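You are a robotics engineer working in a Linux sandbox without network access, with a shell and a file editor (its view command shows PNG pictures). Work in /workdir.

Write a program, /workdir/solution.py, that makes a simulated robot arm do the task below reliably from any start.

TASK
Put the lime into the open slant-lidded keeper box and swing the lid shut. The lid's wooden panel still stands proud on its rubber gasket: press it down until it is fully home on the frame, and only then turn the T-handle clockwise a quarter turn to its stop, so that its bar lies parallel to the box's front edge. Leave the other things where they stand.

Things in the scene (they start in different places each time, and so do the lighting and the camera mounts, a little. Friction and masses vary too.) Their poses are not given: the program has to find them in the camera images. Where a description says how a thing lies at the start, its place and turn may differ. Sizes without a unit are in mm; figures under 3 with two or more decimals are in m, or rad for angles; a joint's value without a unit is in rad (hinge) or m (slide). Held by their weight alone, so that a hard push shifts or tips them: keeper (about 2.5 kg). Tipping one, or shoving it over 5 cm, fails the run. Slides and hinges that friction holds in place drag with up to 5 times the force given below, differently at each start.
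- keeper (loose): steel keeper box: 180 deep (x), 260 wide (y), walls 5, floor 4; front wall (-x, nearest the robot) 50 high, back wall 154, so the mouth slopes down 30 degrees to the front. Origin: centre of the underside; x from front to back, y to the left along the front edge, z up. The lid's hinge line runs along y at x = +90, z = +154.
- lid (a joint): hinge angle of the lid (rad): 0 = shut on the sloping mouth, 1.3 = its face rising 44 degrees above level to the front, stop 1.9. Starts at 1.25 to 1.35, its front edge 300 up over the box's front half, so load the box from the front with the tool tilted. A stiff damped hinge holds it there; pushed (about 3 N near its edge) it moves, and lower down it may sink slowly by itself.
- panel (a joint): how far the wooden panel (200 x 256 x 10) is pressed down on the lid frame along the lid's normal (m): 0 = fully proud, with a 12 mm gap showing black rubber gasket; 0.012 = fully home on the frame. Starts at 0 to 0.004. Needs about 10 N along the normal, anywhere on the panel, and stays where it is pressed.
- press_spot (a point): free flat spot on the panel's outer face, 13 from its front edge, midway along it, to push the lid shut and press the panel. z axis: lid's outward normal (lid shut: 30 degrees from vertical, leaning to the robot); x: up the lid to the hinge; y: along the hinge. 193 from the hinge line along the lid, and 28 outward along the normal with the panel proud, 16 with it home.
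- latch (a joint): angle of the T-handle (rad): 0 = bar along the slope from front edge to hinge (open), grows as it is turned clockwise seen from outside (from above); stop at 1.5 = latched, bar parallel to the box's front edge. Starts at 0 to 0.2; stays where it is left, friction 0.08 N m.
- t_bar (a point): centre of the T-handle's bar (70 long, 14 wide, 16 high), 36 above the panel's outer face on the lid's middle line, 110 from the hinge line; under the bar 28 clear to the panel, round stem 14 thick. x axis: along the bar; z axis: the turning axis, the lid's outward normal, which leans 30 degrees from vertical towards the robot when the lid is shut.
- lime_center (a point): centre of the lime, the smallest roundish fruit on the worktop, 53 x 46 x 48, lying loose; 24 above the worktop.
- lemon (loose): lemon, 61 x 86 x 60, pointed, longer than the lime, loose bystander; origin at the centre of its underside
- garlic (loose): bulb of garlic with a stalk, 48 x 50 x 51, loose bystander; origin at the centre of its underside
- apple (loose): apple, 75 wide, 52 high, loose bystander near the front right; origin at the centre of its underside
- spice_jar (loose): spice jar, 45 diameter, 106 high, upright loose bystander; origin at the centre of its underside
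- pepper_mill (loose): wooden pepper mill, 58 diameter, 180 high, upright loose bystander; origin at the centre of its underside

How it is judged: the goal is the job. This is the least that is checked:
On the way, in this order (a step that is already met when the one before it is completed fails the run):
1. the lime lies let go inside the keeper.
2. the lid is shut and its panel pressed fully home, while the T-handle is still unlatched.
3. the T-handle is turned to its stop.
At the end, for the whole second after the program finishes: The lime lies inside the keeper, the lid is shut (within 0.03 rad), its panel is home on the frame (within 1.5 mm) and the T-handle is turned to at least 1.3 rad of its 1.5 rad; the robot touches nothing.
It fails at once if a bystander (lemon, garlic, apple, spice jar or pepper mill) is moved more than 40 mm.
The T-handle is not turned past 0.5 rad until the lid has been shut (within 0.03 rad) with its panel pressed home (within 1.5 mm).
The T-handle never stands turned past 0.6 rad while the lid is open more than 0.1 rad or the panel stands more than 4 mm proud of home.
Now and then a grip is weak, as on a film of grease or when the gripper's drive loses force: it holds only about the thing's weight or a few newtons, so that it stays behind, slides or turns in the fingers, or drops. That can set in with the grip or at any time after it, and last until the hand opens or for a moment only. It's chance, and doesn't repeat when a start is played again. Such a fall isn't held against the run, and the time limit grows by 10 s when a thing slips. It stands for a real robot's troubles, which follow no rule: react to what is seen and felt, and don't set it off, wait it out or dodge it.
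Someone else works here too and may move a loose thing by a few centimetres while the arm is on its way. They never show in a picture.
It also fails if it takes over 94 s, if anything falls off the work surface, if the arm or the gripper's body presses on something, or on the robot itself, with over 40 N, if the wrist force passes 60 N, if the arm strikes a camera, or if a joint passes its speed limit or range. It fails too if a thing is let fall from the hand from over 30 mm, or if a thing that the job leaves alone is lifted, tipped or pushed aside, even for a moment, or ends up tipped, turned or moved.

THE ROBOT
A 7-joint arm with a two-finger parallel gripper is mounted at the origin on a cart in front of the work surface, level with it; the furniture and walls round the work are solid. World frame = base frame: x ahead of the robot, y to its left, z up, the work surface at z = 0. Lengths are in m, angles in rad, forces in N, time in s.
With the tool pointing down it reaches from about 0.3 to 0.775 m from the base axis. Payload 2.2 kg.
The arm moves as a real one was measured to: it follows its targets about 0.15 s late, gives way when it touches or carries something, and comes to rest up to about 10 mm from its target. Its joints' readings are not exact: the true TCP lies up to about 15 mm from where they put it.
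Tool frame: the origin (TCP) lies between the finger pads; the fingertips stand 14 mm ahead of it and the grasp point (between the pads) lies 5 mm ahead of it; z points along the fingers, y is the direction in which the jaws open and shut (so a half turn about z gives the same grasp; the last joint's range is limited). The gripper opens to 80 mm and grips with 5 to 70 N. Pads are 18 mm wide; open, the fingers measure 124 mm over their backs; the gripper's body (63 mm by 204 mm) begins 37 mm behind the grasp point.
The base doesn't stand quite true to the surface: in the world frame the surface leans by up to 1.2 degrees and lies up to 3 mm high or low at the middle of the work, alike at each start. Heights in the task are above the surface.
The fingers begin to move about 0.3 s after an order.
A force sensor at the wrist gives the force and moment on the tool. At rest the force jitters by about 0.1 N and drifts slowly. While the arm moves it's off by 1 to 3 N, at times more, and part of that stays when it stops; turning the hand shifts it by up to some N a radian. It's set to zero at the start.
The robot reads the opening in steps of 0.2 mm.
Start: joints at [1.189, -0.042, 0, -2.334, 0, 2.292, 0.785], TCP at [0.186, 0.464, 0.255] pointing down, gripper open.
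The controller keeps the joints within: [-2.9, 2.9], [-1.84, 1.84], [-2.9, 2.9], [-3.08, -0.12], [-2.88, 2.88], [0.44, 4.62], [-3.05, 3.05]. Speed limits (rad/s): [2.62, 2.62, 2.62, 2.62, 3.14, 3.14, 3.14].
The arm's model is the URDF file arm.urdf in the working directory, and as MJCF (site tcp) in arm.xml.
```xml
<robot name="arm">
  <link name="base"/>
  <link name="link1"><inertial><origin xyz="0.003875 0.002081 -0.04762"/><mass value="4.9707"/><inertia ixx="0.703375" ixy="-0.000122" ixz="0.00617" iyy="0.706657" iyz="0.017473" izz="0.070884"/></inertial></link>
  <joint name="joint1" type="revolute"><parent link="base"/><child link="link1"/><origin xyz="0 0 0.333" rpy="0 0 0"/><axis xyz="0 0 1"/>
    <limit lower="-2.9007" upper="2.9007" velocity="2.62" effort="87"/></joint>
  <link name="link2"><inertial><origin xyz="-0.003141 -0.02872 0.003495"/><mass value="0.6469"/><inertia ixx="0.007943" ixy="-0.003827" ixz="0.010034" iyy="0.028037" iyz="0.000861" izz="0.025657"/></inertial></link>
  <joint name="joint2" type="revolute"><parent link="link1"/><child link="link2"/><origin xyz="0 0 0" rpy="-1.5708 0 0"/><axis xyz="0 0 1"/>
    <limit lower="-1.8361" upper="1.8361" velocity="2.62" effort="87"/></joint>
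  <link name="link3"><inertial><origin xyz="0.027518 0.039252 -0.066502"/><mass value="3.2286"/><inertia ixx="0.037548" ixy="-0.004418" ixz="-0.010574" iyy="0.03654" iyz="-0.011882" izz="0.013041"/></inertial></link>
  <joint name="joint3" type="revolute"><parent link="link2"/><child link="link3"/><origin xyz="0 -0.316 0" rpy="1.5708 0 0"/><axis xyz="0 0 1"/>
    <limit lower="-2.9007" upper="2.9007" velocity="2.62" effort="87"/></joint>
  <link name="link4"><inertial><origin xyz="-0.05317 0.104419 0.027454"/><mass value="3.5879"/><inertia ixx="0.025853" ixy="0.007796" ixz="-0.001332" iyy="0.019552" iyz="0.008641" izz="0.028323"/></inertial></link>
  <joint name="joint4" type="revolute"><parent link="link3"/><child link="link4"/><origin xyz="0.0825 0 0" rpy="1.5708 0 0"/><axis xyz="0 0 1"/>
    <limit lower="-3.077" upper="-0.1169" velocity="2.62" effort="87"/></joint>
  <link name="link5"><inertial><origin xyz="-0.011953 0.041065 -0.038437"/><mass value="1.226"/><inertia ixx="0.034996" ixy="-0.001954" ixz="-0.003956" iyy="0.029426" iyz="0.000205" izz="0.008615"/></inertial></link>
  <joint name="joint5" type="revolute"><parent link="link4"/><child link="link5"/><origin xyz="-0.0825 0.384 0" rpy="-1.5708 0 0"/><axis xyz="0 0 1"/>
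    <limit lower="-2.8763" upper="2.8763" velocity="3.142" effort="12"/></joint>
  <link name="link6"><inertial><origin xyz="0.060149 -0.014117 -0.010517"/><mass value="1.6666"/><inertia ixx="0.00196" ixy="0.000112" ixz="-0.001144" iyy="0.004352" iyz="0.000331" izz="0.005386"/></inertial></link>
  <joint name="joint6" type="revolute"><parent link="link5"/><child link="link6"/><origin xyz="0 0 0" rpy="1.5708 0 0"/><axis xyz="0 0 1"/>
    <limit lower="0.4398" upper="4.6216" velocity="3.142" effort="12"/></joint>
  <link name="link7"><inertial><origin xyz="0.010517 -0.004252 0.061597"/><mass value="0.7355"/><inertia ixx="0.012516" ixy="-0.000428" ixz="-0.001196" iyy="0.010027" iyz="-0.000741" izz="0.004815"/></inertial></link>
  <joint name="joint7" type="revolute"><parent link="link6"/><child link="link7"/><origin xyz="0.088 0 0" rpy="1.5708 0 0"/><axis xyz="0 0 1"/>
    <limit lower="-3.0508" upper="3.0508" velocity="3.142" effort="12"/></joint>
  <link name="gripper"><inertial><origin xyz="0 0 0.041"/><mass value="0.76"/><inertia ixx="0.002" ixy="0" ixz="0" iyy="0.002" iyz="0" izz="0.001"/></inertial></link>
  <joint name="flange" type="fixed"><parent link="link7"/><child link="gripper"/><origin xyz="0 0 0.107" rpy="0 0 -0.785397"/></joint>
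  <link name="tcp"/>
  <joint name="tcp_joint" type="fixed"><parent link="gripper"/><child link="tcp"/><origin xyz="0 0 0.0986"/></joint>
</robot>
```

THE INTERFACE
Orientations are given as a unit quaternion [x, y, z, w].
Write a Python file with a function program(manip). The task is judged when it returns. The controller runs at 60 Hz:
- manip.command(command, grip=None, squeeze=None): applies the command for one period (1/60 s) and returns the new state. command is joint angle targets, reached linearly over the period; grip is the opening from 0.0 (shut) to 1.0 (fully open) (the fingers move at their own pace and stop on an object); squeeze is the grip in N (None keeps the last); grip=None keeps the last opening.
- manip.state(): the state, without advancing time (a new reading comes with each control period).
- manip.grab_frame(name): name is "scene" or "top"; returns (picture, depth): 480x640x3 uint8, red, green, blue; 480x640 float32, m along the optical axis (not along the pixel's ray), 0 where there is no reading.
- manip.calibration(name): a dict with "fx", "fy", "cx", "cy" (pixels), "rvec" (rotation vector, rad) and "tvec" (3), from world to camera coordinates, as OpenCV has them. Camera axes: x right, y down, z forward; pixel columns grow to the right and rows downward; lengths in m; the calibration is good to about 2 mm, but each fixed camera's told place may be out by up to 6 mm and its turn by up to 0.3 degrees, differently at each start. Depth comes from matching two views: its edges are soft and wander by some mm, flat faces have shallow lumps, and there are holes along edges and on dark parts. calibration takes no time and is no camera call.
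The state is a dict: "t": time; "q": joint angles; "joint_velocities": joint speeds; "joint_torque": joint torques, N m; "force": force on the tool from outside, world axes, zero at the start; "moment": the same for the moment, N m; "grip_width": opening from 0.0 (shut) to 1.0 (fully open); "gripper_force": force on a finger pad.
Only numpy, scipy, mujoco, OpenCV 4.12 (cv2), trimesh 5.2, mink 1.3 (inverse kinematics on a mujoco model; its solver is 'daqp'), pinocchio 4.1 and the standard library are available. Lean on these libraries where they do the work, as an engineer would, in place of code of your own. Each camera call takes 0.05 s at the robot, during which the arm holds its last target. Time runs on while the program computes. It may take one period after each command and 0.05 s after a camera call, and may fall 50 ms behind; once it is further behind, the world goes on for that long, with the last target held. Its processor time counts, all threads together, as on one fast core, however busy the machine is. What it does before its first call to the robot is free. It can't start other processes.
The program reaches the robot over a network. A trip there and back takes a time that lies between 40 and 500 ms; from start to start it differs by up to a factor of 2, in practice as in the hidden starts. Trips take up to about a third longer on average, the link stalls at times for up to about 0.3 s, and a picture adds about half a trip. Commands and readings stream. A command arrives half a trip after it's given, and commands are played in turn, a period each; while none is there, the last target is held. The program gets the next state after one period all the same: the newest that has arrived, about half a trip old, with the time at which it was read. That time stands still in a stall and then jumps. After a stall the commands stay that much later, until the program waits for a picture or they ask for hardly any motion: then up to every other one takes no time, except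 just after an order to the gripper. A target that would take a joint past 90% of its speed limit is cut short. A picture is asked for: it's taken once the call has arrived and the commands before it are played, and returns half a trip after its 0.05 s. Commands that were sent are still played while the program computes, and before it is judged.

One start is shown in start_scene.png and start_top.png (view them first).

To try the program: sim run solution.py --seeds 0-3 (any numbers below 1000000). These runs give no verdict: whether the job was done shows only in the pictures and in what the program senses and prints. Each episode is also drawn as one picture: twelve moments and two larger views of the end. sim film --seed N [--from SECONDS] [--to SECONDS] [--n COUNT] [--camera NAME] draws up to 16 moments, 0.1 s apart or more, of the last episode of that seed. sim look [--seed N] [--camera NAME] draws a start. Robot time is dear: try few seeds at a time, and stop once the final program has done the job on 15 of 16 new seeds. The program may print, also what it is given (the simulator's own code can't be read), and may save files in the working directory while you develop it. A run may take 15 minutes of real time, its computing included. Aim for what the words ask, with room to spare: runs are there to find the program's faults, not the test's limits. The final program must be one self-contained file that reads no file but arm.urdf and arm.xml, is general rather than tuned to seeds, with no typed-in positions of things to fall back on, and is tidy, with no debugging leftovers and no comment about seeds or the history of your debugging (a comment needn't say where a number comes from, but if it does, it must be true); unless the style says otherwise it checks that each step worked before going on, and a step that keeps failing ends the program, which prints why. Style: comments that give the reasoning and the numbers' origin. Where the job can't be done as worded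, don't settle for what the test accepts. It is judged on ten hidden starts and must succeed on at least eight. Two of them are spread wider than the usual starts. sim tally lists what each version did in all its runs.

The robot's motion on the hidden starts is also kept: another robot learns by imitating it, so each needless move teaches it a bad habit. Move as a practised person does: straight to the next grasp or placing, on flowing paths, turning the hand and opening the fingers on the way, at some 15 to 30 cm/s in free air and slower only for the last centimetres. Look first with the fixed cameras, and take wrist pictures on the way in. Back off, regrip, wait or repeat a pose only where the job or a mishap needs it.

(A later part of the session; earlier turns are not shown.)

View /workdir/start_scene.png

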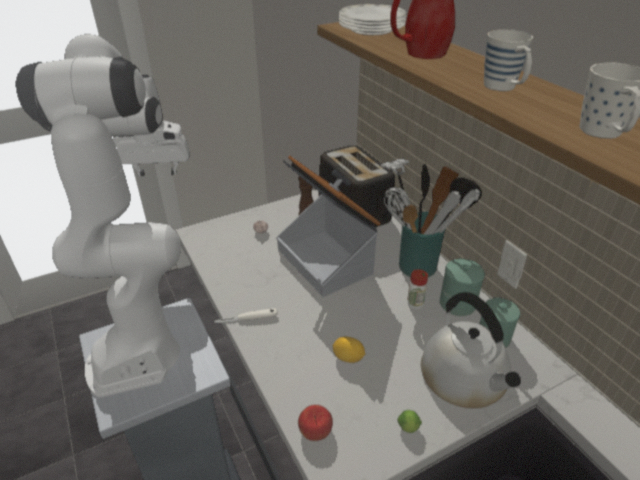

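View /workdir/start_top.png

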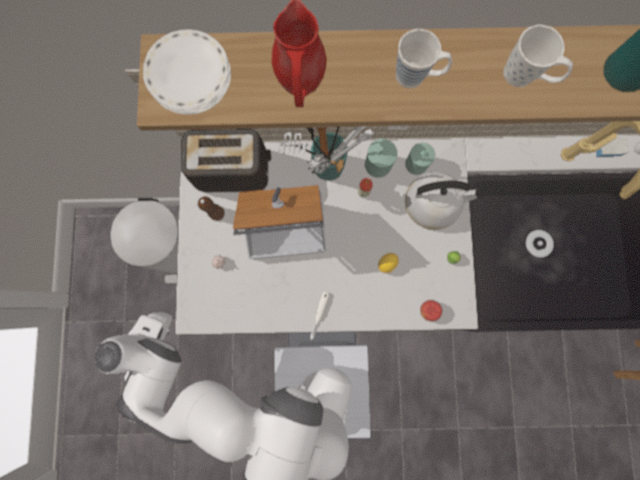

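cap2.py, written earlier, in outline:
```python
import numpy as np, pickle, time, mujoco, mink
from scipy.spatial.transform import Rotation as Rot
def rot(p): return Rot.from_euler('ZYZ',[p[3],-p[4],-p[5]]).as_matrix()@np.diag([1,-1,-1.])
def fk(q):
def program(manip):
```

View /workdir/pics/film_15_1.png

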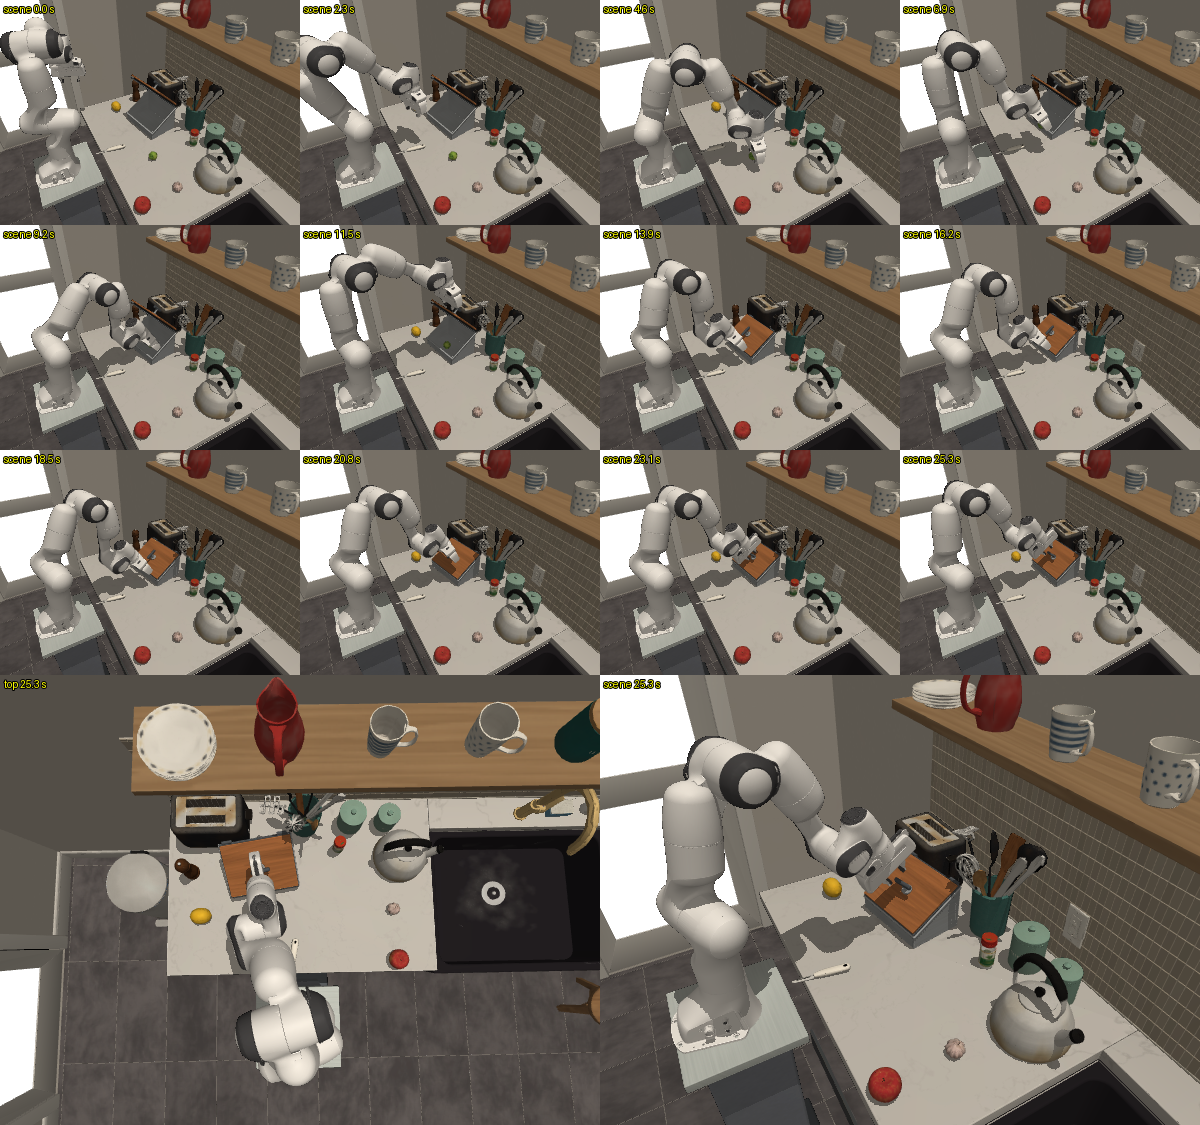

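```bash
cd /workdir; cat > an.py <<'E'
import pickle,glob,numpy as np,solution as S,mujoco
from cap2 import fk,m,dat
np.set_printoptions(precision=2,suppress=True,linewidth=200,sign=' ',floatmode='fixed')
def jac(q):
    fk(q);mujoco.mj_comPos(m,dat);J=np.zeros((6,7));mujoco.mj_jacSite(m,dat,J[:3],J[3:],0);return J
rows=[]
for f in ['data/spin.pkl','data/h_109286.pkl','data/r_83100.pkl','data/r_8061.pkl']:
    D=pickle.load(open(f,'rb'))
    L=[(l[6],l[1]) if 'r_' in f else (l[1],l[2]) for l in D['log']]
    s=np.zeros(7)
    for i in range(1,len(L)-1):
        s=np.clip(s+(L[i][0]-L[i-1][0])/.015,-1,1)
        if i>22 and abs(L[i][0]-L[i-22][0]).max()<2e-3 and abs(L[i+1][0]-L[i][0]).max()>1e-6 and abs(L[min(i+6,len(L)-1)][0]-L[i][0]).max()>5e-4 and (not rows or rows[-1][0]!=f or i-rows[-1][1]>20):
            q=L[i][1]['q'];J=jac(q);e=L[i][0]-q
            rows.append((f,i,J,e,s.copy()));print(f[5:12],i,'s',s.round(1),'e',e*100,'x',J[:3]@e*1e3)
A=np.vstack([r[2][:3]*r[4] for r in rows]+[.1*np.diag(r[4]) for r in rows]);b=np.concatenate([r[2][:3]@r[3] for r in rows]+[.1*r[3] for r in rows])
f=np.linalg.lstsq(A,b,rcond=None)[0];print('f',f*100)
for r in rows: print(r[2][:3]@r[3]*1e3,'->',r[2][:3]@(r[3]-f*r[4])*1e3)
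for h in(83100,8061):
    D=pickle.load(open(f'data/r_{h}.pkl','rb'));c=S.Camera(D['cal']['scene']);c.axes,c.place=D['cams']['scene'];T=D['turn'];sh=D['log'][0][4]
    for n,fr,st in D['frames']:
        if n=='scene':
            v=S.View(c,*fr);x,R=fk(st['q']);print('%.2f'%st['t'],S.hand_offset(v,T@x+sh,T@R)*1e3,'vel',jac(st['q'])[:3]@st['joint_velocities']*1e3)
E
python an.py
```

```text
spin.pk 102 s [-1.00  1.00  0.10 -1.00 -0.00  1.00 -1.00] e [-1.71  0.50  1.47 -0.36 -0.00  2.68 -1.89] x [ 3.01  0.97 -1.12]
spin.pk 205 s [-0.90  1.00  0.10 -1.00 -0.00  1.00  1.00] e [-1.25  0.50  1.32 -0.36 -0.00  2.67  1.92] x [ 2.13  2.00 -1.13]
spin.pk 308 s [-0.90  1.00  0.10 -1.00 -0.00  1.00  1.00] e [-1.21  0.50  1.30 -0.36 -0.00  2.67  1.96] x [ 2.10  2.05 -1.12]
spin.pk 429 s [-1.00  1.00  0.10  1.00 -0.00  1.00  1.00] e [-1.61  1.08  1.53  0.45 -0.00  2.52  1.67] x [ 4.78 -2.86 -0.17]
spin.pk 496 s [-1.00  1.00  0.10  1.00 -0.00  1.00 -1.00] e [-1.53  1.08  1.27  0.44 -0.00  2.52 -2.25] x [ 4.55 -3.33 -0.21]
spin.pk 563 s [-1.00  1.00  0.10  1.00 -0.00  1.00 -1.00] e [-1.53  1.08  1.23  0.44 -0.00  2.41 -2.21] x [ 4.28 -3.36 -0.30]
spin.pk 630 s [-1.00  1.00  0.10  1.00 -0.00  1.00 -1.00] e [-1.53  1.08  1.23  0.44 -0.00  2.22 -2.17] x [ 3.90 -3.24 -0.46]
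spin.pk 697 s [-1.00  1.00  0.10  1.00 -0.00  1.00 -1.00] e [-1.53  1.08  1.22  0.44 -0.00  2.10 -2.23] x [ 3.66 -3.15 -0.56]
spin.pk 764 s [-1.00  1.00  0.10  1.00 -0.00  1.00 -1.00] e [-1.53  1.08  1.22  0.44 -0.00  2.08 -2.22] x [ 3.64 -3.14 -0.56]
spin.pk 831 s [-1.00  1.00  0.10  1.00 -0.00  1.00 -1.00] e [-1.53  1.08  1.22  0.44 -0.00  2.08 -2.16] x [ 3.63 -3.14 -0.57]
spin.pk 898 s [-1.00  1.00  0.10  1.00 -0.00  1.00 -1.00] e [-1.53  1.08  1.22  0.44 -0.00  2.08 -2.17] x [ 3.63 -3.14 -0.57]
spin.pk 1187 s [-0.90  0.00  0.10  0.70 -0.00  0.40  1.00] e [-1.21  9.47  1.12  4.19 -0.00  5.56  1.26] x [  6.06  -2.04 -20.97]
h_10928 107 s [-1.00  1.00 -0.00  1.00 -0.00  1.00  1.00] e [-1.45  0.44  1.44  0.43 -0.00  1.67  1.75] x [ 3.11  3.52  0.69]
h_10928 233 s [ 1.00 -1.00 -1.00 -1.00 -1.00 -1.00  1.00] e [ 2.29 -2.38 -1.86 -0.35 -3.24 -2.18  3.10] x [ 3.27  0.51  4.46]
r_83100 338 s [-1.00  1.00 -0.50  1.00 -0.20  1.00 -1.00] e [-1.00  1.34  0.63  1.07 -0.27  2.63 -1.44] x [ 3.38 -5.36 -0.95]
r_83100 593 s [-0.30  1.00 -0.30  1.00  0.20  0.30  0.70] e [ 0.35  1.85 -0.37  1.52  0.36  2.98  1.44] x [ 5.65 -0.42 -0.28]
r_83100 1021 s [-1.00 -1.00  0.30  1.00 -1.00 -1.00  1.00] e [-0.95 -2.52  0.06 -0.29  0.10 -2.65  0.78] x [-1.09 -3.49  4.69]
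r_83100 1199 s [-1.00 -0.80  0.50  1.00 -1.00 -1.00  1.00] e [-0.20 -2.29  0.05 -0.54  0.10 -1.97  1.11] x [-1.95  0.19  4.10]
r_8061. 292 s [-1.00  1.00 -0.60  1.00 -0.10  1.00 -1.00] e [-0.73  1.12  0.15  0.64 -0.49  2.28 -1.46] x [ 3.70 -4.04 -1.64]
r_8061. 508 s [ 0.60  1.00 -0.20  1.00  0.40  0.30 -1.00] e [ 1.13  1.74 -1.11  1.68  0.20  2.33 -0.85] x [ 5.89  0.37 -0.52]
r_8061. 1126 s [-0.60 -1.00 -0.10  1.00  0.30 -1.00  0.10] e [ 0.09 -1.52 -0.59  0.07  0.01 -2.70  0.97] x [ 0.41 -3.05  4.57]
r_8061. 1290 s [ 1.00 -0.20 -1.00  1.00  0.30 -1.00  1.00] e [ 2.24 -0.37 -2.07  0.33  0.01 -1.38  2.15] x [ 0.42  0.54  1.55]
f [ 0.36  0.78  0.18  0.42  0.19  2.15  1.85]
[ 3.01  0.97 -1.12] -> [ 1.25  1.47  1.86]
[ 2.13  2.00 -1.13] -> [ 0.51  2.34  1.85]
[ 2.10  2.05 -1.12] -> [ 0.47  2.40  1.85]
[ 4.78 -2.86 -0.17] -> [ 0.47  0.17 -0.62]
[ 4.55 -3.33 -0.21] -> [ 0.23 -0.31 -0.66]
[ 4.28 -3.36 -0.30] -> [-0.04 -0.34 -0.75]
[ 3.90 -3.24 -0.46] -> [-0.42 -0.22 -0.92]
[ 3.66 -3.15 -0.56] -> [-0.66 -0.13 -1.03]
[ 3.64 -3.14 -0.56] -> [-0.68 -0.12 -1.03]
[ 3.63 -3.14 -0.57] -> [-0.69 -0.12 -1.04]
[ 3.63 -3.14 -0.57] -> [-0.69 -0.12 -1.04]
[  6.06  -2.04 -20.97] -> [  3.49   0.05 -22.07]
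[ 3.11  3.52  0.69] -> [-1.80  1.49  1.37]
[ 3.27  0.51  4.46] -> [ 1.16  2.19  3.63]
[ 3.38 -5.36 -0.95] -> [ 2.52 -0.81 -0.53]
[ 5.65 -0.42 -0.28] -> [ 4.94  0.60  1.56]
[-1.09 -3.49  4.69] -> [-1.30 -2.50  3.71]
[-1.95  0.19  4.10] -> [-2.05  1.17  3.52]
[ 3.70 -4.04 -1.64] -> [ 0.34 -0.37 -0.93]
[ 5.89  0.37 -0.52] -> [ 5.67 -0.70  1.63]
[ 0.41 -3.05  4.57] -> [-0.44 -1.84  2.16]
[ 0.42  0.54  1.55] -> [ 1.21 -0.25  2.60]
0.24 [-0.06  0.02  0.04] vel [-0.09 -0.16 -0.03]
4.56 [-0.54  8.06 -3.18] vel [ 11.30   0.78   9.62]
8.95 [-12.22   0.21   0.99] vel [ 62.19  16.19 -44.82]
13.08 [-4.90  5.09 -4.47] vel [ 19.43   1.07  40.11]
16.52 [-6.93  3.25 -3.10] vel [ 5.15 -2.07  0.72]
22.53 [-3.31  3.84 -1.54] vel [ 1.01 -2.49  1.66]
0.24 [-0.04  0.02 -0.01] vel [-0.32  0.04  0.28]
3.72 [-0.17  6.99  3.54] vel [ 11.72   9.11   0.20]
7.53 [-11.12  -1.19   6.16] vel [ 73.36  10.40 -47.61]
11.58 [-0.76  5.52  2.31] vel [ 19.41   4.26  39.12]
18.09 [-5.40  2.77  2.51] vel [ 2.29  0.52 -0.14]
23.89 [-2.35  3.37  0.31] vel [-31.46  -8.26 -11.08]
```

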